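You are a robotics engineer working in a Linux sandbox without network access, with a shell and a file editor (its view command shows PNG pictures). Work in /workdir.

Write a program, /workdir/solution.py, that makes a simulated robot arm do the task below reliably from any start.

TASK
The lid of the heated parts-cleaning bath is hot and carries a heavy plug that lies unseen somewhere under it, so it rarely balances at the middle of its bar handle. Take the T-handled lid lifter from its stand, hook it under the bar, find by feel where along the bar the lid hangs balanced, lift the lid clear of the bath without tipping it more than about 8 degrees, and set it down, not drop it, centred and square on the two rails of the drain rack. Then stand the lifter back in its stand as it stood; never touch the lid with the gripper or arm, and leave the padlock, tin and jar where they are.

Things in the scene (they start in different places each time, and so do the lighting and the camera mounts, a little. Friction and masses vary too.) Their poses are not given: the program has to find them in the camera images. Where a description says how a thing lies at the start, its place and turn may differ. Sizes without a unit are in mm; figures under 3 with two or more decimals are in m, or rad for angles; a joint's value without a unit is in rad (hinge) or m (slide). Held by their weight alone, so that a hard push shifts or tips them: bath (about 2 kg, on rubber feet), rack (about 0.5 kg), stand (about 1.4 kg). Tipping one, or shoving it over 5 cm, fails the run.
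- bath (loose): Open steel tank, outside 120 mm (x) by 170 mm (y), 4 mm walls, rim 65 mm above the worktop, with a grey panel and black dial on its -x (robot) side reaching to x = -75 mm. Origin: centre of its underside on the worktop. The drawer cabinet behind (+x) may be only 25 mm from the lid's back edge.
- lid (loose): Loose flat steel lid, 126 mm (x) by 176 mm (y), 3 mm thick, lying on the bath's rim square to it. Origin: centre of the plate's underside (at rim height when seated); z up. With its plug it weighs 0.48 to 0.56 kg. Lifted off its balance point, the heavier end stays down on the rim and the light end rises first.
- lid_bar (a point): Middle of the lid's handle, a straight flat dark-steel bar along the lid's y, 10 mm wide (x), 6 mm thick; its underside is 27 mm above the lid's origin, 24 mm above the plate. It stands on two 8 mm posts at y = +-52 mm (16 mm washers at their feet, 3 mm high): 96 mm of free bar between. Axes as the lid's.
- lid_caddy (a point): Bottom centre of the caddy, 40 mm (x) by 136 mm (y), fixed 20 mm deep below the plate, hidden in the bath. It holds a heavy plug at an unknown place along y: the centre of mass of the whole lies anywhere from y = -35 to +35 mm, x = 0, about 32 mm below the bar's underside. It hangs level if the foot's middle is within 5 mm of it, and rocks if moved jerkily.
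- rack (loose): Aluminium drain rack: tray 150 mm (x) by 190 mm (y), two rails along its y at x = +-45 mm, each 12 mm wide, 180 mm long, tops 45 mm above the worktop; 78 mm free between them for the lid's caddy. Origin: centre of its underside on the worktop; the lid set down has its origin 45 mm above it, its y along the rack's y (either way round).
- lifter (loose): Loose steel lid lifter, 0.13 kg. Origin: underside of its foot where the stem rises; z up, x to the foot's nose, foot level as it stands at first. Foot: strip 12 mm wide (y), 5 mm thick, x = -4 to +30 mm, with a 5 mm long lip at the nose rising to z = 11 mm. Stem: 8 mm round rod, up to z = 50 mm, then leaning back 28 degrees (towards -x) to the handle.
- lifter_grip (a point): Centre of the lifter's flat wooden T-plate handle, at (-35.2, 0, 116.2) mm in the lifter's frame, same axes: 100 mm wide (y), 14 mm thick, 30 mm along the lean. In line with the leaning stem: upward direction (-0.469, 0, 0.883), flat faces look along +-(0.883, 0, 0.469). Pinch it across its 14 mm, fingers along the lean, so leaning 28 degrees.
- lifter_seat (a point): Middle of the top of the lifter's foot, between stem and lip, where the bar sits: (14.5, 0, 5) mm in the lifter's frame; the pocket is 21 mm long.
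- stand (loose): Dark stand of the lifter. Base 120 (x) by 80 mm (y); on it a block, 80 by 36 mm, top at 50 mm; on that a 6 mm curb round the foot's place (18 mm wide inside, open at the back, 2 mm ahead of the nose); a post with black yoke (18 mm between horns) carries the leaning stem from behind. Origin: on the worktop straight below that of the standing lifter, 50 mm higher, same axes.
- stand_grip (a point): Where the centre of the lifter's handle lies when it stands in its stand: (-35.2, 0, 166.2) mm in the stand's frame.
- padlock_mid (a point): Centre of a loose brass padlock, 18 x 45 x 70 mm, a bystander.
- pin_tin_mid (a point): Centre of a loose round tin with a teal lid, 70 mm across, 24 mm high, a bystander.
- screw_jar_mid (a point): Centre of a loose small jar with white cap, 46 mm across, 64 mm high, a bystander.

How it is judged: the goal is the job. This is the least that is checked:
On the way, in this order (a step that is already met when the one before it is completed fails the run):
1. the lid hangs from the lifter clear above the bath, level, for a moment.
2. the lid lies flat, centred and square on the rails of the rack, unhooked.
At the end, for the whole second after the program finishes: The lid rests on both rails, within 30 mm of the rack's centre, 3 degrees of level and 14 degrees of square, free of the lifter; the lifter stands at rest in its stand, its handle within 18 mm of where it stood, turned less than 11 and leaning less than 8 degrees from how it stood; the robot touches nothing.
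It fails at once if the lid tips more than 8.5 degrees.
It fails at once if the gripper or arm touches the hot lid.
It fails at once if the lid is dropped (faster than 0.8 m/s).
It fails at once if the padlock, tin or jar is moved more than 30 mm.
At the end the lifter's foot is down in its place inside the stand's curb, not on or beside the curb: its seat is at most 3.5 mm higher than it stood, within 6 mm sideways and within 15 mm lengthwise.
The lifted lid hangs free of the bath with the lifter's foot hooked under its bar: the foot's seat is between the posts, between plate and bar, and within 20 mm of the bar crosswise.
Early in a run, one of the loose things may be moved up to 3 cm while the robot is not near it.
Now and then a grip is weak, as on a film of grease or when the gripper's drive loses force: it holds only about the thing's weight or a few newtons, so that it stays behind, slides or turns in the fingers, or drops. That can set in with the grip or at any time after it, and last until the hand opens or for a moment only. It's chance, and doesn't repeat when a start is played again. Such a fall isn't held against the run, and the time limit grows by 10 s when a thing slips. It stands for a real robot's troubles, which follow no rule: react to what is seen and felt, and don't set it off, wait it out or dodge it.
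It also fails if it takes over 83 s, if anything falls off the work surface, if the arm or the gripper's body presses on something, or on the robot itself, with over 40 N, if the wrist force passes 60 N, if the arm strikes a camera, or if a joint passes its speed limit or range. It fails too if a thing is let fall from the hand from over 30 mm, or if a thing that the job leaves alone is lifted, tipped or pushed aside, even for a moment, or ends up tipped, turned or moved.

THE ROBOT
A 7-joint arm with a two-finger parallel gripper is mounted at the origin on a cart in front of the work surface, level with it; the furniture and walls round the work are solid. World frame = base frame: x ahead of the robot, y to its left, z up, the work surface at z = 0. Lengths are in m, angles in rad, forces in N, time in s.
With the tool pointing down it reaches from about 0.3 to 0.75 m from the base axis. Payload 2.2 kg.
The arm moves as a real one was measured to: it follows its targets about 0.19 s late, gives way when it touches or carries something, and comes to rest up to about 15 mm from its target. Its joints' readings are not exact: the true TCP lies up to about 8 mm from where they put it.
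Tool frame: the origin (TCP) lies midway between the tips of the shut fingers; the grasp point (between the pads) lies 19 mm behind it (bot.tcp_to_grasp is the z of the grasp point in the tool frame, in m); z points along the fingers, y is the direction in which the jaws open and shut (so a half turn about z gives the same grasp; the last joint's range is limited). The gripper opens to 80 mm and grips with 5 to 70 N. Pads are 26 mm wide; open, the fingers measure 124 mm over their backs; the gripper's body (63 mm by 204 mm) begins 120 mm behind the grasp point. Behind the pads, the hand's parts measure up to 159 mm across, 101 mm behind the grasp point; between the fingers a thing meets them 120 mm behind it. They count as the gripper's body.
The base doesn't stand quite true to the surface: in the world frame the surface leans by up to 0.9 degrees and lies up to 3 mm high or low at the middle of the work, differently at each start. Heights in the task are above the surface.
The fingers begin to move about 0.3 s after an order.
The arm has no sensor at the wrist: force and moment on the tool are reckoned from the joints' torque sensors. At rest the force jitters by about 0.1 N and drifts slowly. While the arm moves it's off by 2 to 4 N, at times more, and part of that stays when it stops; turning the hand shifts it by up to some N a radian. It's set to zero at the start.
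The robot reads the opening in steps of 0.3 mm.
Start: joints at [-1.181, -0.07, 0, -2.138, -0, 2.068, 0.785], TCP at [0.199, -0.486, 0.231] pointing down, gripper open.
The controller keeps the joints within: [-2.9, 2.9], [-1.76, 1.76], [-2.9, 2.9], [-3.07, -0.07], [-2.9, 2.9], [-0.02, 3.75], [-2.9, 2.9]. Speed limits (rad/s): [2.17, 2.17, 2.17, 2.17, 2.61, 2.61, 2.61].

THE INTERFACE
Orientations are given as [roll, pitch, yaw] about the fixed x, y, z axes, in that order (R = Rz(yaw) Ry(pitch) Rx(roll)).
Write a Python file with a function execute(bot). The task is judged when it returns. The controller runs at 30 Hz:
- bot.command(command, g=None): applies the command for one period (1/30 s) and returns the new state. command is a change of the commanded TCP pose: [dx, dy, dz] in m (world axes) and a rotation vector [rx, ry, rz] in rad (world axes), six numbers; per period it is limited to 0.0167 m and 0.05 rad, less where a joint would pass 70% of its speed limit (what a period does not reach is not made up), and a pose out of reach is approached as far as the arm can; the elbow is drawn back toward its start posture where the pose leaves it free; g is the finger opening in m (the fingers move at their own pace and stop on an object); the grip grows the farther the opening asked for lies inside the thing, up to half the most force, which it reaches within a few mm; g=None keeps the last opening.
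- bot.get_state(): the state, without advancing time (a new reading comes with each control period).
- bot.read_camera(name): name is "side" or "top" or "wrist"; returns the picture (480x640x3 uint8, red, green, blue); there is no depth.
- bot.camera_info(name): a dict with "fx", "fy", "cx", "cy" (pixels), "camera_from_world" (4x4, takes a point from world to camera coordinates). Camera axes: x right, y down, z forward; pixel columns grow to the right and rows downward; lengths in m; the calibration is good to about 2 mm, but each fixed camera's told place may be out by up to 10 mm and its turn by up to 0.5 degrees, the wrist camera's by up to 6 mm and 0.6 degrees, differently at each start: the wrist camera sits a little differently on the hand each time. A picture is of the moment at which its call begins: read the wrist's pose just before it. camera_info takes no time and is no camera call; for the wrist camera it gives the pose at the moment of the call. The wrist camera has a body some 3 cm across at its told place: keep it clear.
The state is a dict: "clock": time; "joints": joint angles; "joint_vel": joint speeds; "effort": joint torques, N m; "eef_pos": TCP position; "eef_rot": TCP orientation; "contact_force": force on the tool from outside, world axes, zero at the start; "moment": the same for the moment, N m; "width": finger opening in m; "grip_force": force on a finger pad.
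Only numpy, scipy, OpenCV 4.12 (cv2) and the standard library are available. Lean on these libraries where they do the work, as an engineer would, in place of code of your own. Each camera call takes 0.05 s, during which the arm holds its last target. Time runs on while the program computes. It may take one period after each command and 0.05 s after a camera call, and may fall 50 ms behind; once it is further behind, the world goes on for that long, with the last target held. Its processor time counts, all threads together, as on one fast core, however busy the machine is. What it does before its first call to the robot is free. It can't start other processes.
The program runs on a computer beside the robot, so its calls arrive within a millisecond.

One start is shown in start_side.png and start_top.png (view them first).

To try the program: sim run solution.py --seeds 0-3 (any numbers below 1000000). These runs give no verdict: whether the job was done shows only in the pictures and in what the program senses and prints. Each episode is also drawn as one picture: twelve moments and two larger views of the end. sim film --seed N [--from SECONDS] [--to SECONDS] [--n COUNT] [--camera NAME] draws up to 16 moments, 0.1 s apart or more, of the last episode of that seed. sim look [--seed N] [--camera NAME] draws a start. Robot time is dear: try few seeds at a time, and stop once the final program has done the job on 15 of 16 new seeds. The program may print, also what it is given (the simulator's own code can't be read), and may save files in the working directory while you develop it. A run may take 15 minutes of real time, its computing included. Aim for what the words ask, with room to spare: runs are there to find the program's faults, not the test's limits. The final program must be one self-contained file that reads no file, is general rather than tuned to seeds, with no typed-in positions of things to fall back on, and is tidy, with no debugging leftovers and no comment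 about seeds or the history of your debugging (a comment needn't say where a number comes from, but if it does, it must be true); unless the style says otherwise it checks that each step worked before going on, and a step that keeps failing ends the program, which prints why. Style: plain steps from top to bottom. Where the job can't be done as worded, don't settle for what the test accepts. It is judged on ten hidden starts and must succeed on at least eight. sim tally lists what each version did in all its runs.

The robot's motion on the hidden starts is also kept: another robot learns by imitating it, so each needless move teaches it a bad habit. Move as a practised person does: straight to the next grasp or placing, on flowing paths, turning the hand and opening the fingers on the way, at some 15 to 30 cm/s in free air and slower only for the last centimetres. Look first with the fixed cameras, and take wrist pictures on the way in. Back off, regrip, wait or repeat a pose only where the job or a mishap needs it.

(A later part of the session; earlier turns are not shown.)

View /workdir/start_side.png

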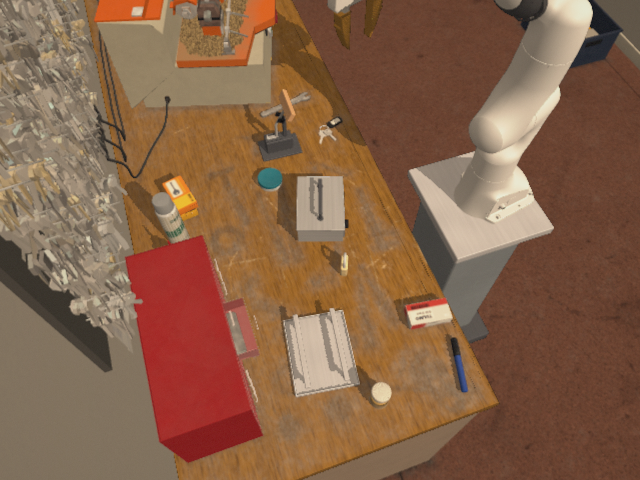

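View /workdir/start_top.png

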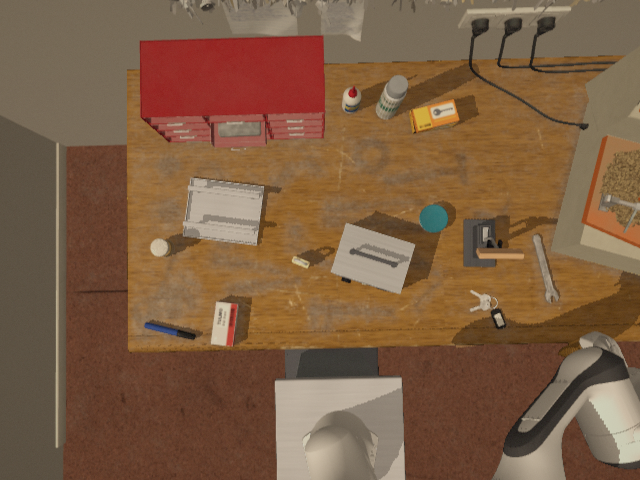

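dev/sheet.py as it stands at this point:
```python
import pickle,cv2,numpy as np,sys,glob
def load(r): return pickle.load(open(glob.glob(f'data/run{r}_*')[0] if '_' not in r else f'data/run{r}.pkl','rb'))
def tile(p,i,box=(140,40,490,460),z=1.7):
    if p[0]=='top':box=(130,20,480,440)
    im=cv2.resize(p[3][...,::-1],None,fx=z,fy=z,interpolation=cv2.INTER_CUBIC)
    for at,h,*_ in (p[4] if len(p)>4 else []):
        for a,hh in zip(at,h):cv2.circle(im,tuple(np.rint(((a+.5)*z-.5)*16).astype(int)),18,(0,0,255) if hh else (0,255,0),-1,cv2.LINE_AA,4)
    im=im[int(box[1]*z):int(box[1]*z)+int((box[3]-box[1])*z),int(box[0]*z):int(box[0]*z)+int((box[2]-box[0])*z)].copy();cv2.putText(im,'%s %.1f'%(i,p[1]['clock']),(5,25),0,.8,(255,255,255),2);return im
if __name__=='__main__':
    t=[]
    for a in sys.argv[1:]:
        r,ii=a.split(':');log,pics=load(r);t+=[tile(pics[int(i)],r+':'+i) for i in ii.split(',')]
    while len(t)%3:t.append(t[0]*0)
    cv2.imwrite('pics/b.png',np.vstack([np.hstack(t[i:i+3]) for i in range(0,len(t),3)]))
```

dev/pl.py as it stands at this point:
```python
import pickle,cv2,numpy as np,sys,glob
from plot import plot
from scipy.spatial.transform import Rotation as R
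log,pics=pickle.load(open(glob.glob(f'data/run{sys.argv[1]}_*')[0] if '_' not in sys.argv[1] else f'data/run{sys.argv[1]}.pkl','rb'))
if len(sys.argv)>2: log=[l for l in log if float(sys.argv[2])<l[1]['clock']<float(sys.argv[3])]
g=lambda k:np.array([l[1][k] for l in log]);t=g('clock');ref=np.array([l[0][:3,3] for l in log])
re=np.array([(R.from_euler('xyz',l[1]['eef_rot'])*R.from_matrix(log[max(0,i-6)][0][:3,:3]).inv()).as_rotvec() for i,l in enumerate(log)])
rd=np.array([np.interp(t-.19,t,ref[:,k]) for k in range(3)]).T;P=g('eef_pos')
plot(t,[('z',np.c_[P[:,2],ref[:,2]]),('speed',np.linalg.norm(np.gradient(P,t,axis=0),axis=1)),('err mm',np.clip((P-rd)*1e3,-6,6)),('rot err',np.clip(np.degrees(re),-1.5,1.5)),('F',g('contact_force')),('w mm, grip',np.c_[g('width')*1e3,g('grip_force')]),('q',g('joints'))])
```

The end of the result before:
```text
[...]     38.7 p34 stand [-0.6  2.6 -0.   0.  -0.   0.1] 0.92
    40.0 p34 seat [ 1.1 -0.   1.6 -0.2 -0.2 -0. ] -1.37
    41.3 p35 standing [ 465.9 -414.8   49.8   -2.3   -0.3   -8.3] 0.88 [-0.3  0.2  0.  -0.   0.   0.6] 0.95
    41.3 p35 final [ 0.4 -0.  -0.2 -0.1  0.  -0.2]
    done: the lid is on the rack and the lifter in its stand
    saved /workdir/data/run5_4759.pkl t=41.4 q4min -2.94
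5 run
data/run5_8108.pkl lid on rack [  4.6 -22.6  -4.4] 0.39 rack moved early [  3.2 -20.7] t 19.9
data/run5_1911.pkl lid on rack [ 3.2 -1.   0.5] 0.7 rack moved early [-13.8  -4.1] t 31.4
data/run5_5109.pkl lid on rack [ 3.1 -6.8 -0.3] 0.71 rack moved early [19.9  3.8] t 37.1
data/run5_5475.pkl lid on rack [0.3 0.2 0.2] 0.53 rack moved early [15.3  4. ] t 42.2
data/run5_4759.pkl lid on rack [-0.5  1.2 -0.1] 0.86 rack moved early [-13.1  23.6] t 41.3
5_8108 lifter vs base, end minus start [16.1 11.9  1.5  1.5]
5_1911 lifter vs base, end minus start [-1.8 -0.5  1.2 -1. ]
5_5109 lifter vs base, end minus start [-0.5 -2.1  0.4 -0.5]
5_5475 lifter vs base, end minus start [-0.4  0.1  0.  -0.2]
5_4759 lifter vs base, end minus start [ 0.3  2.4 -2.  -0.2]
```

```bash
cd /workdir; python3 dev/sheet.py 5_8108:11,12,13,14,15,16; cp pics/b.png pics/c.png;  python3 dev/sheet.py 5_5475:4,5,12 5_5109:7,13,14 5_4759:3,4,12; python3 dev/pl.py 5_8108 9 16
```

View /workdir/pics/c.png

View /workdir/pics/b.png

View /workdir/pics/a.png

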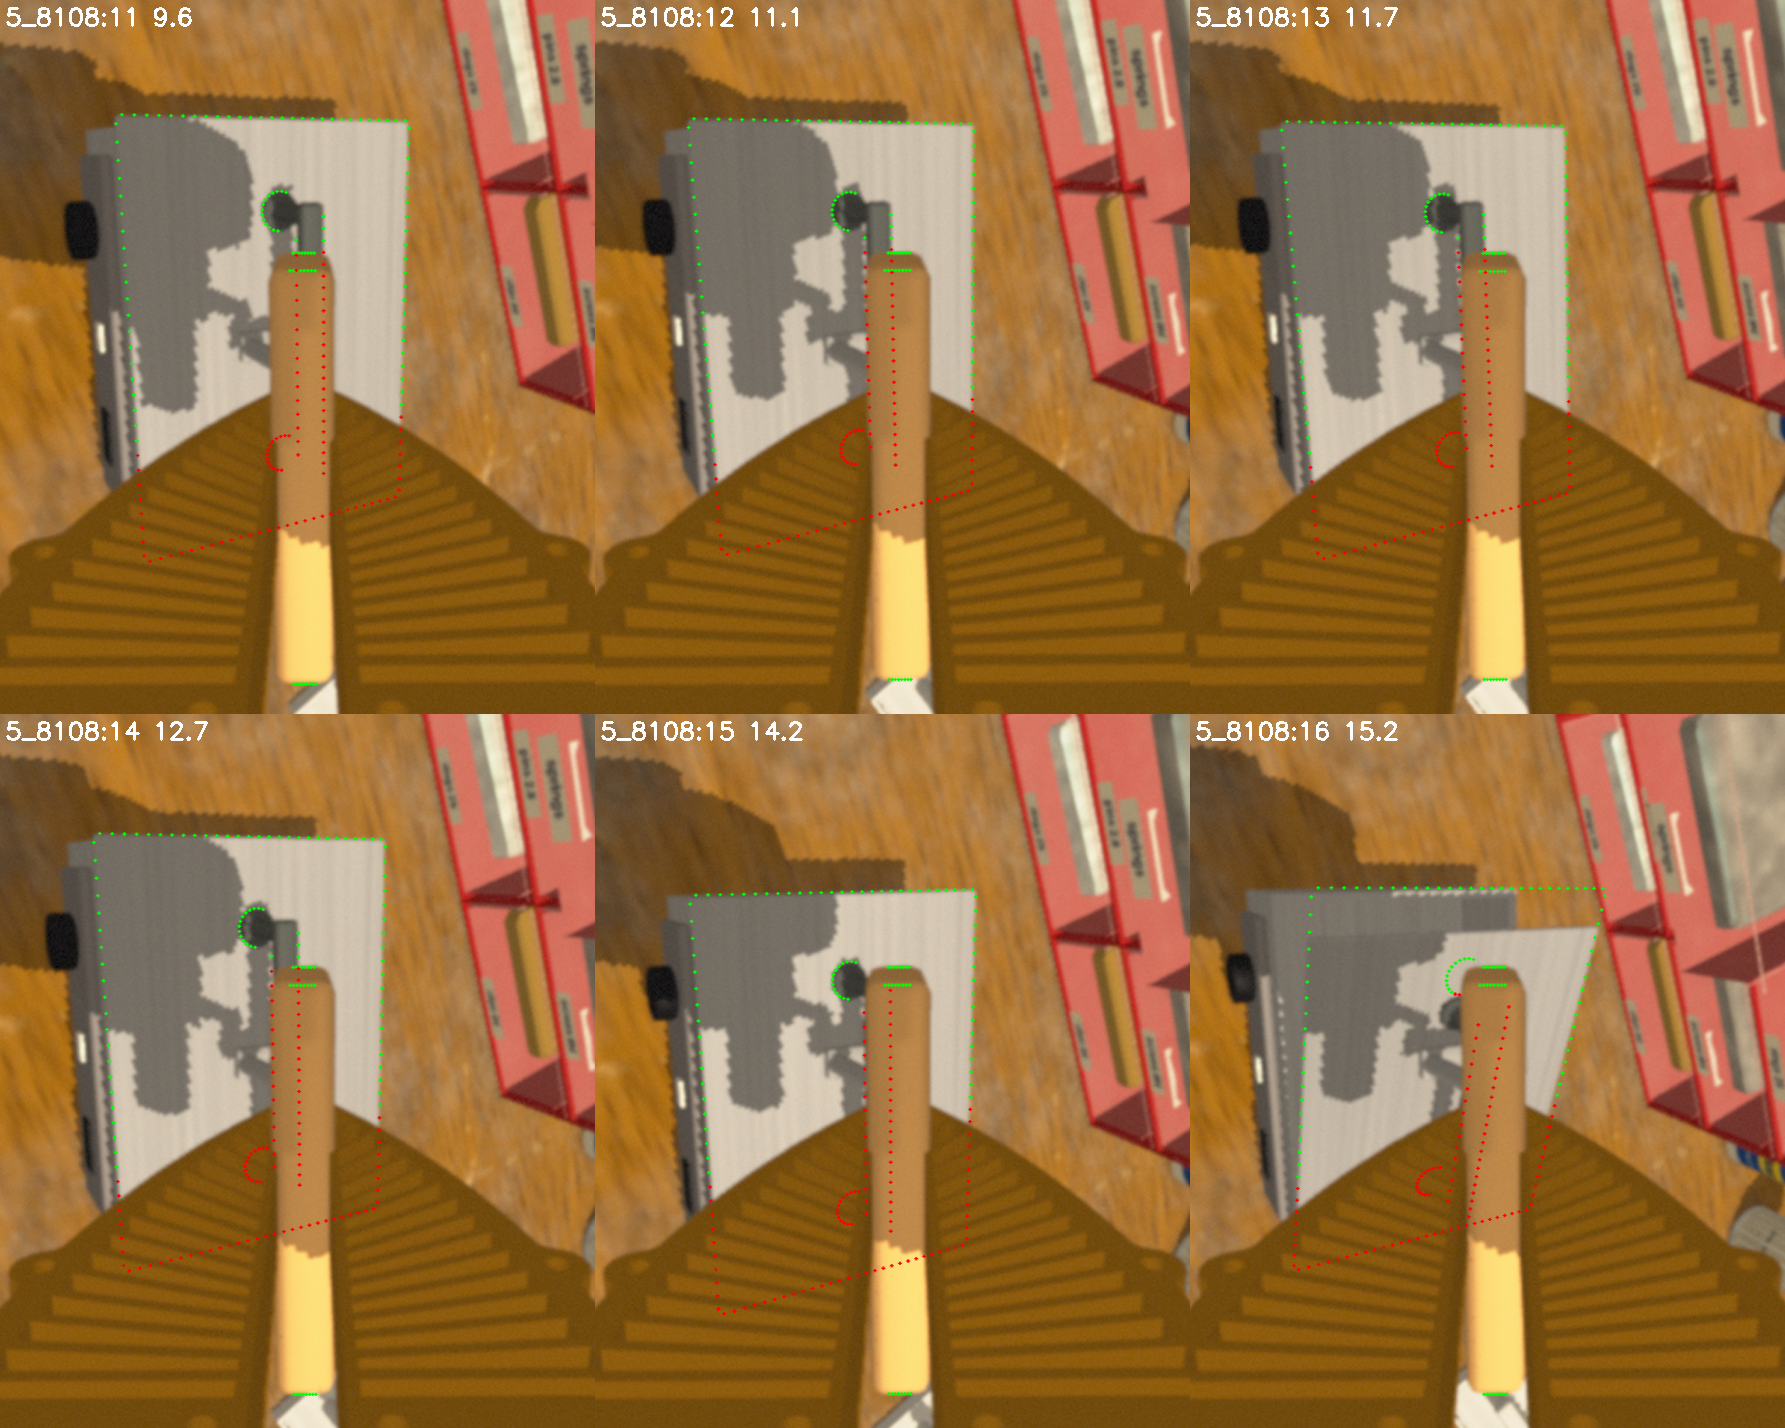

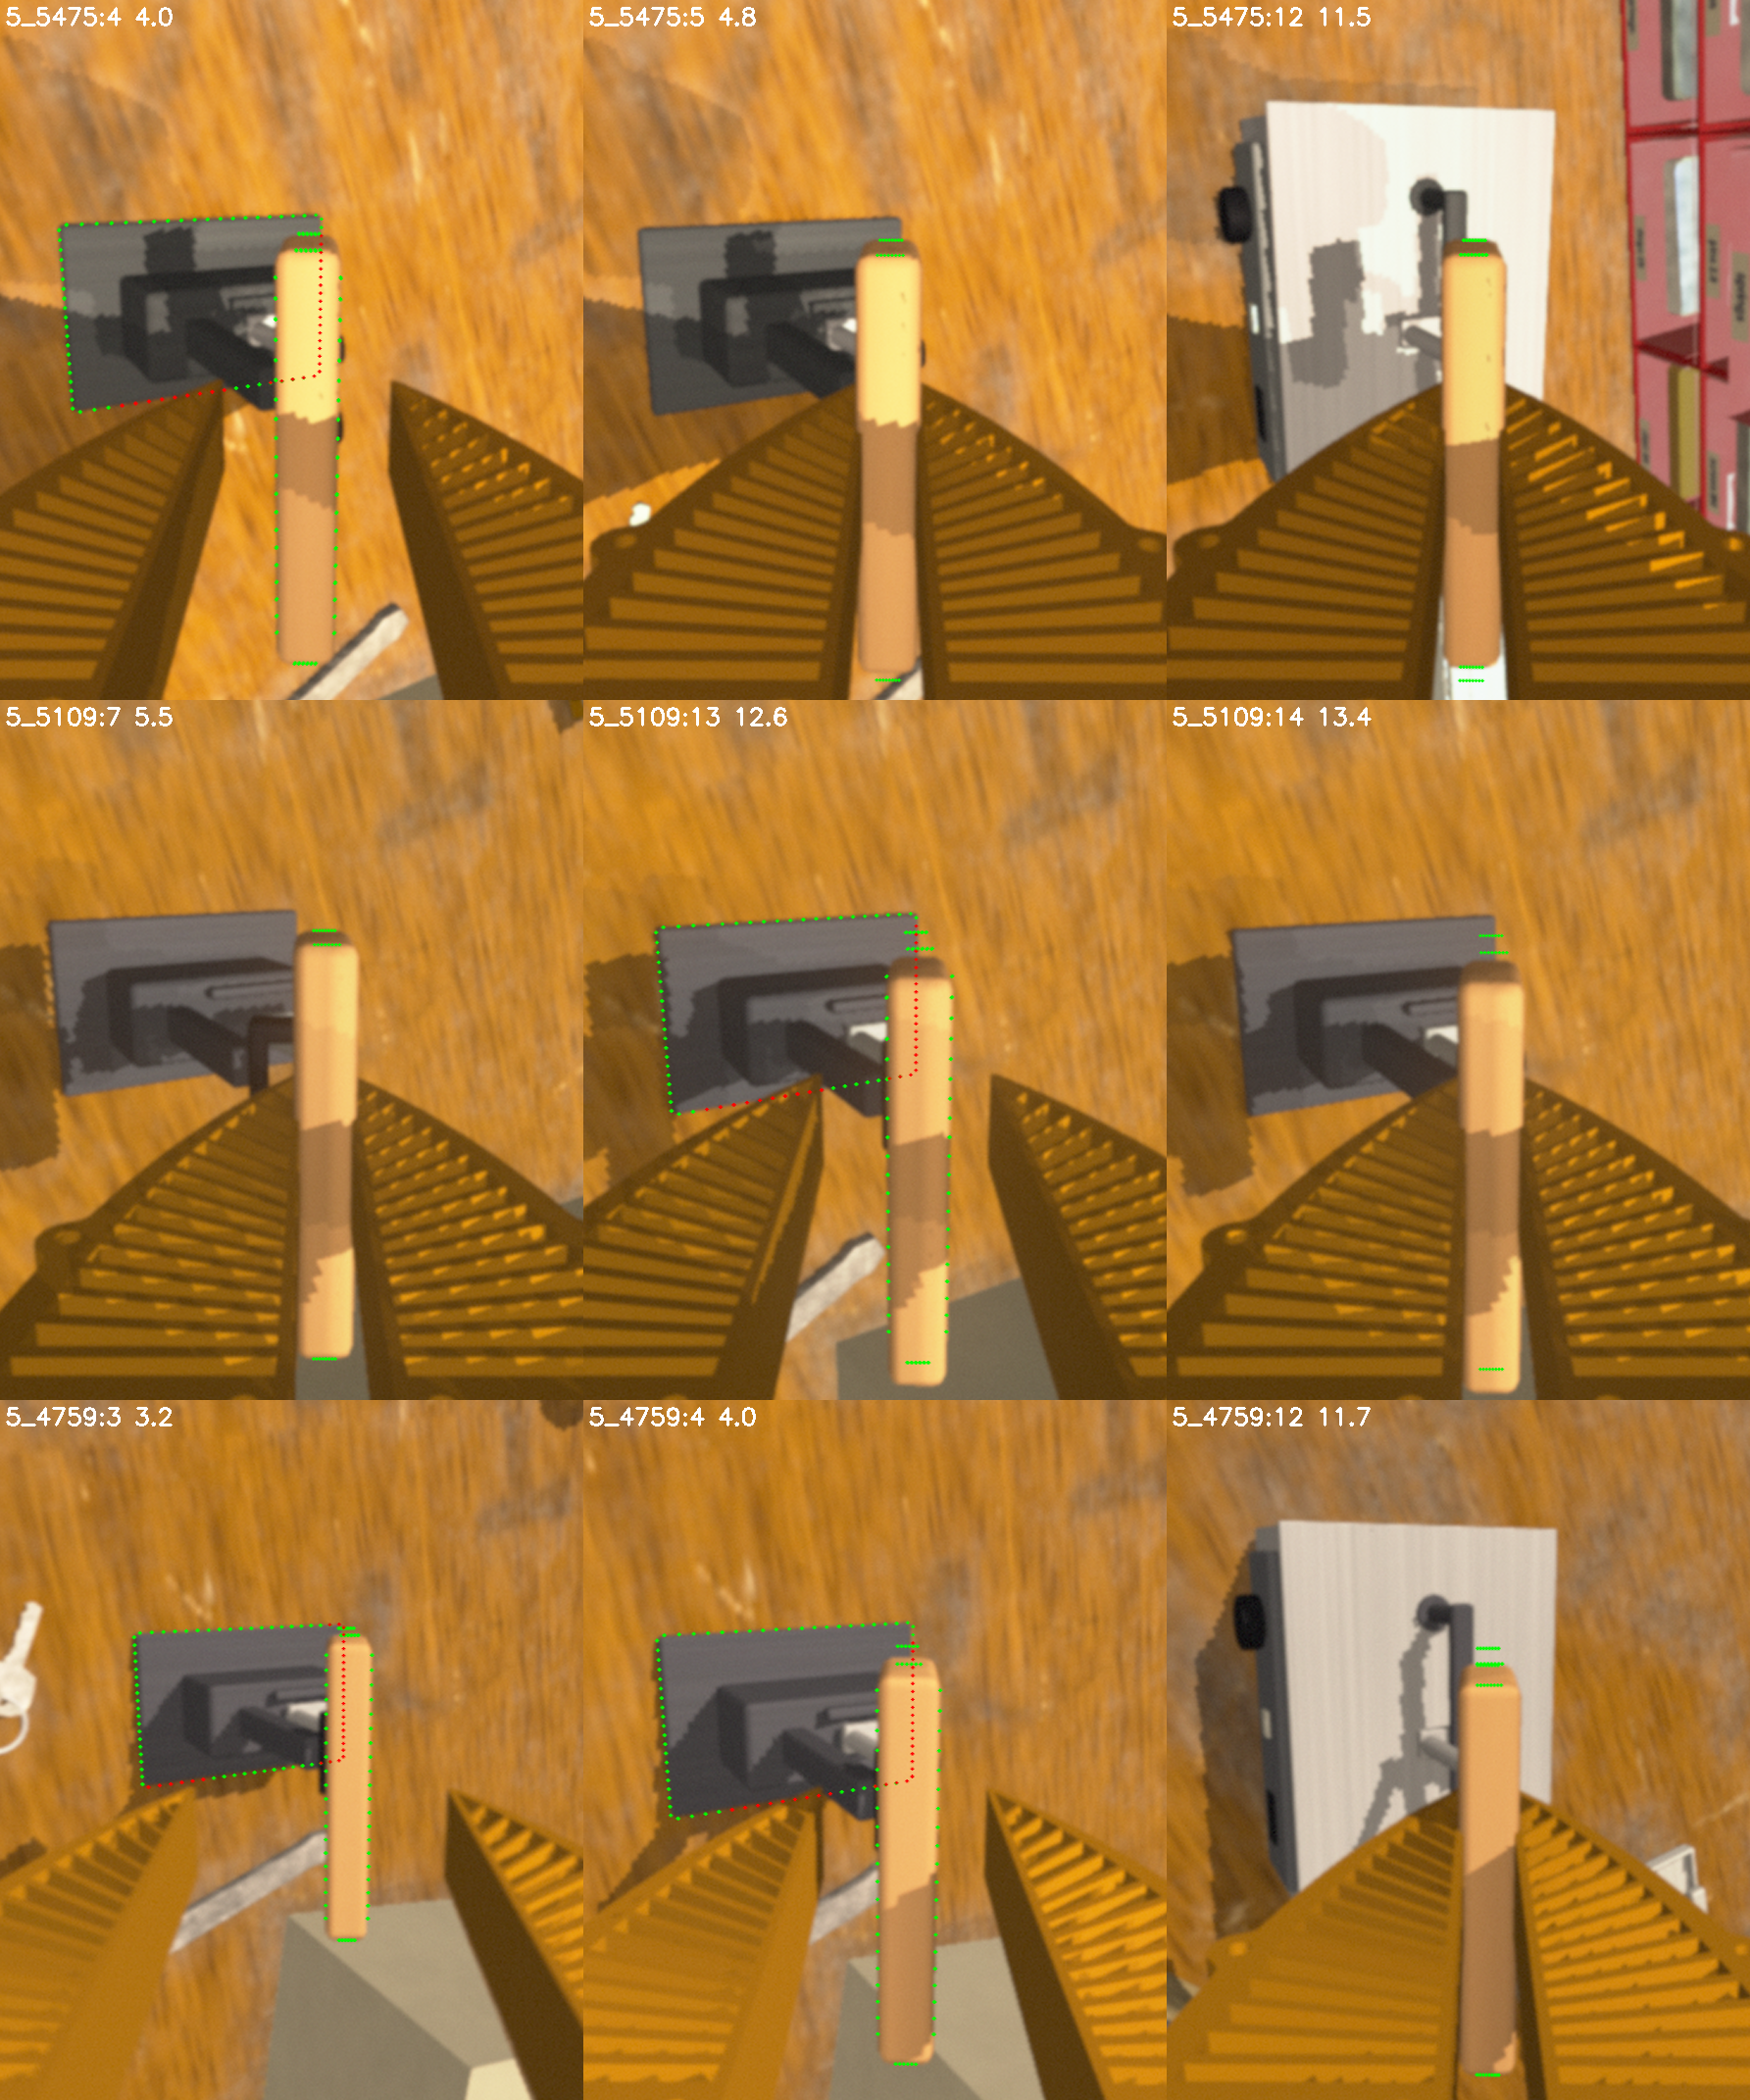

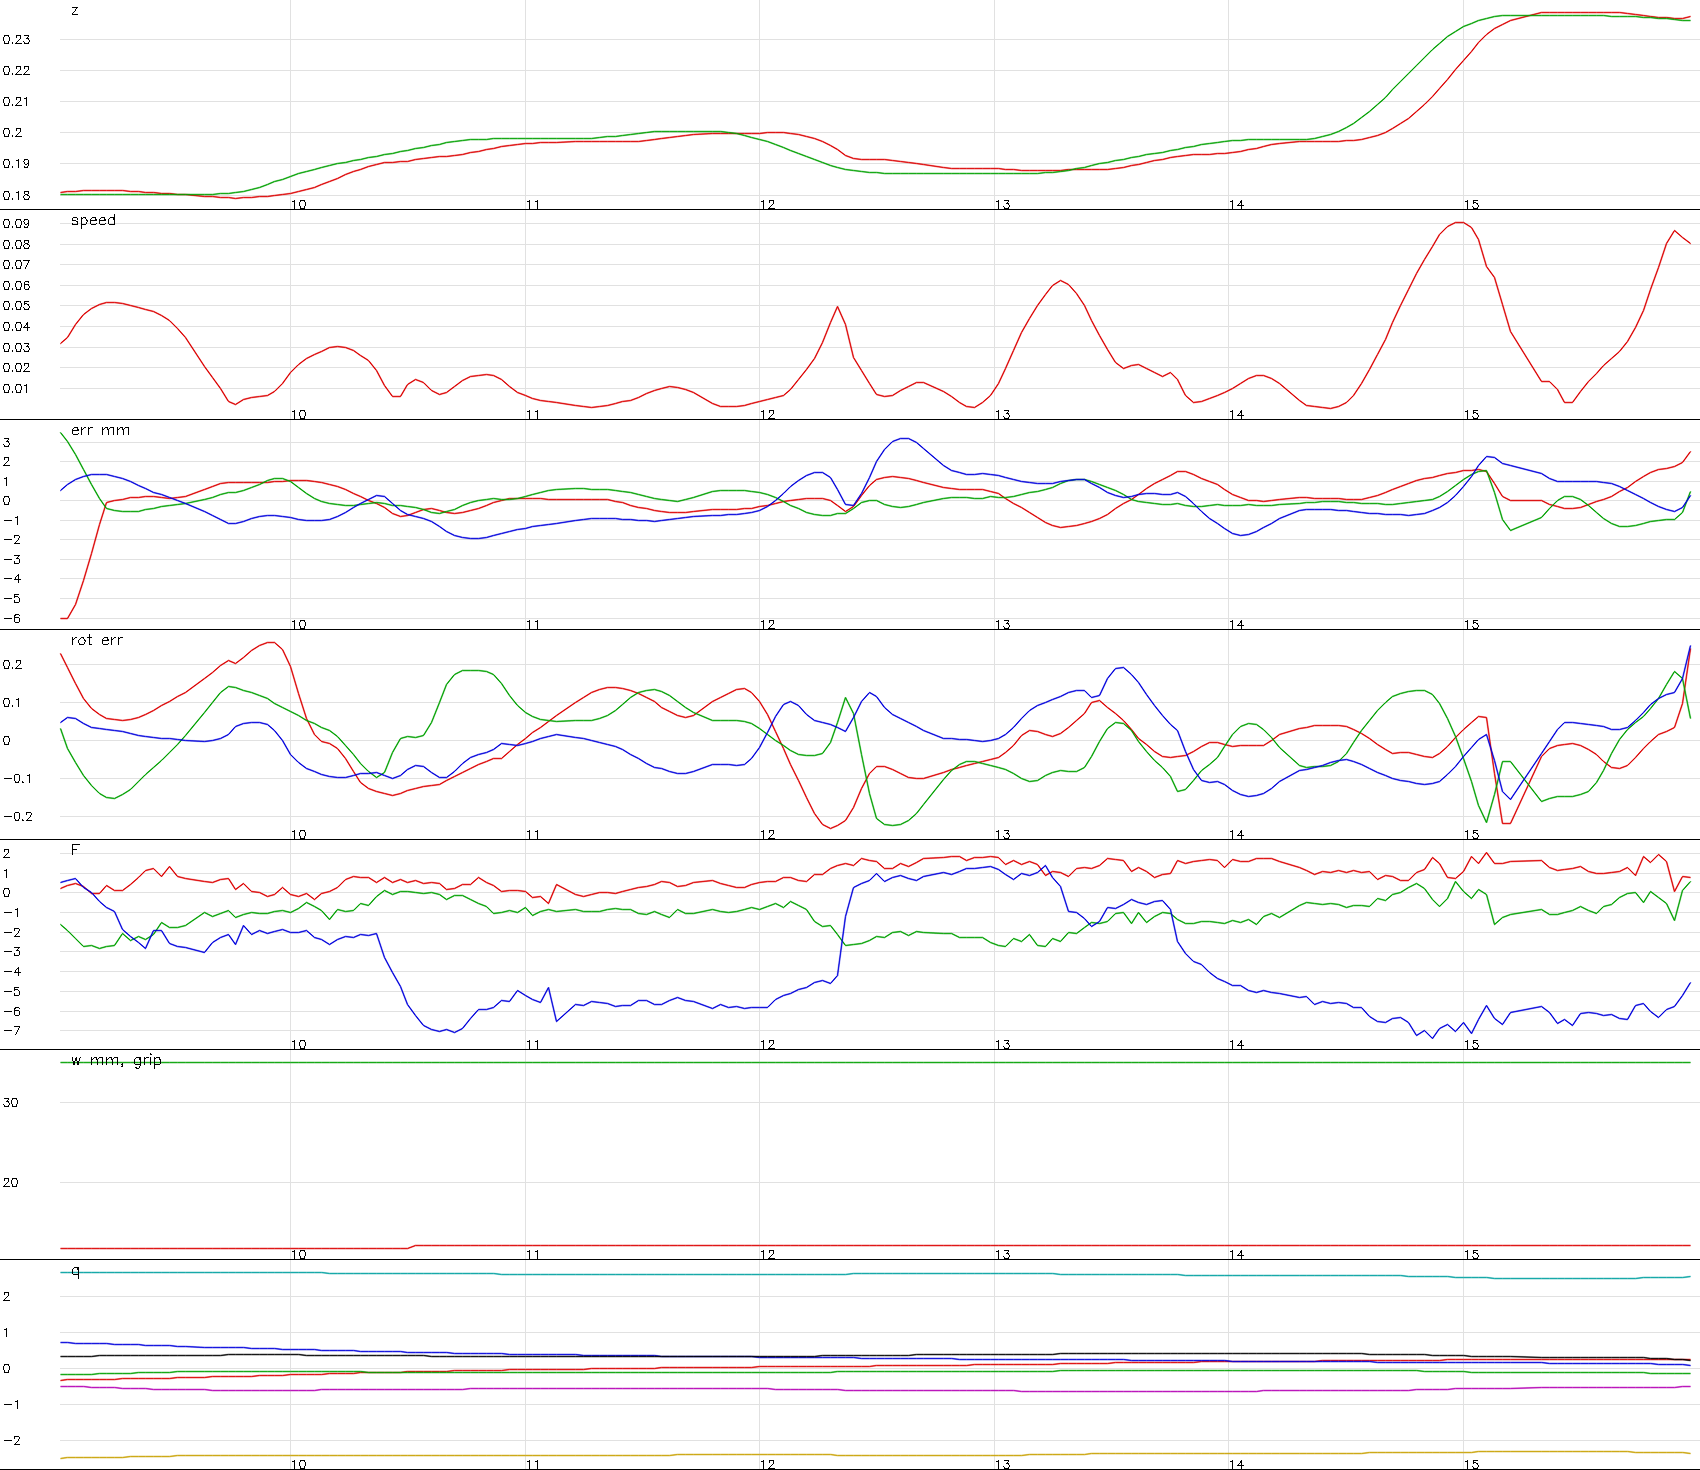

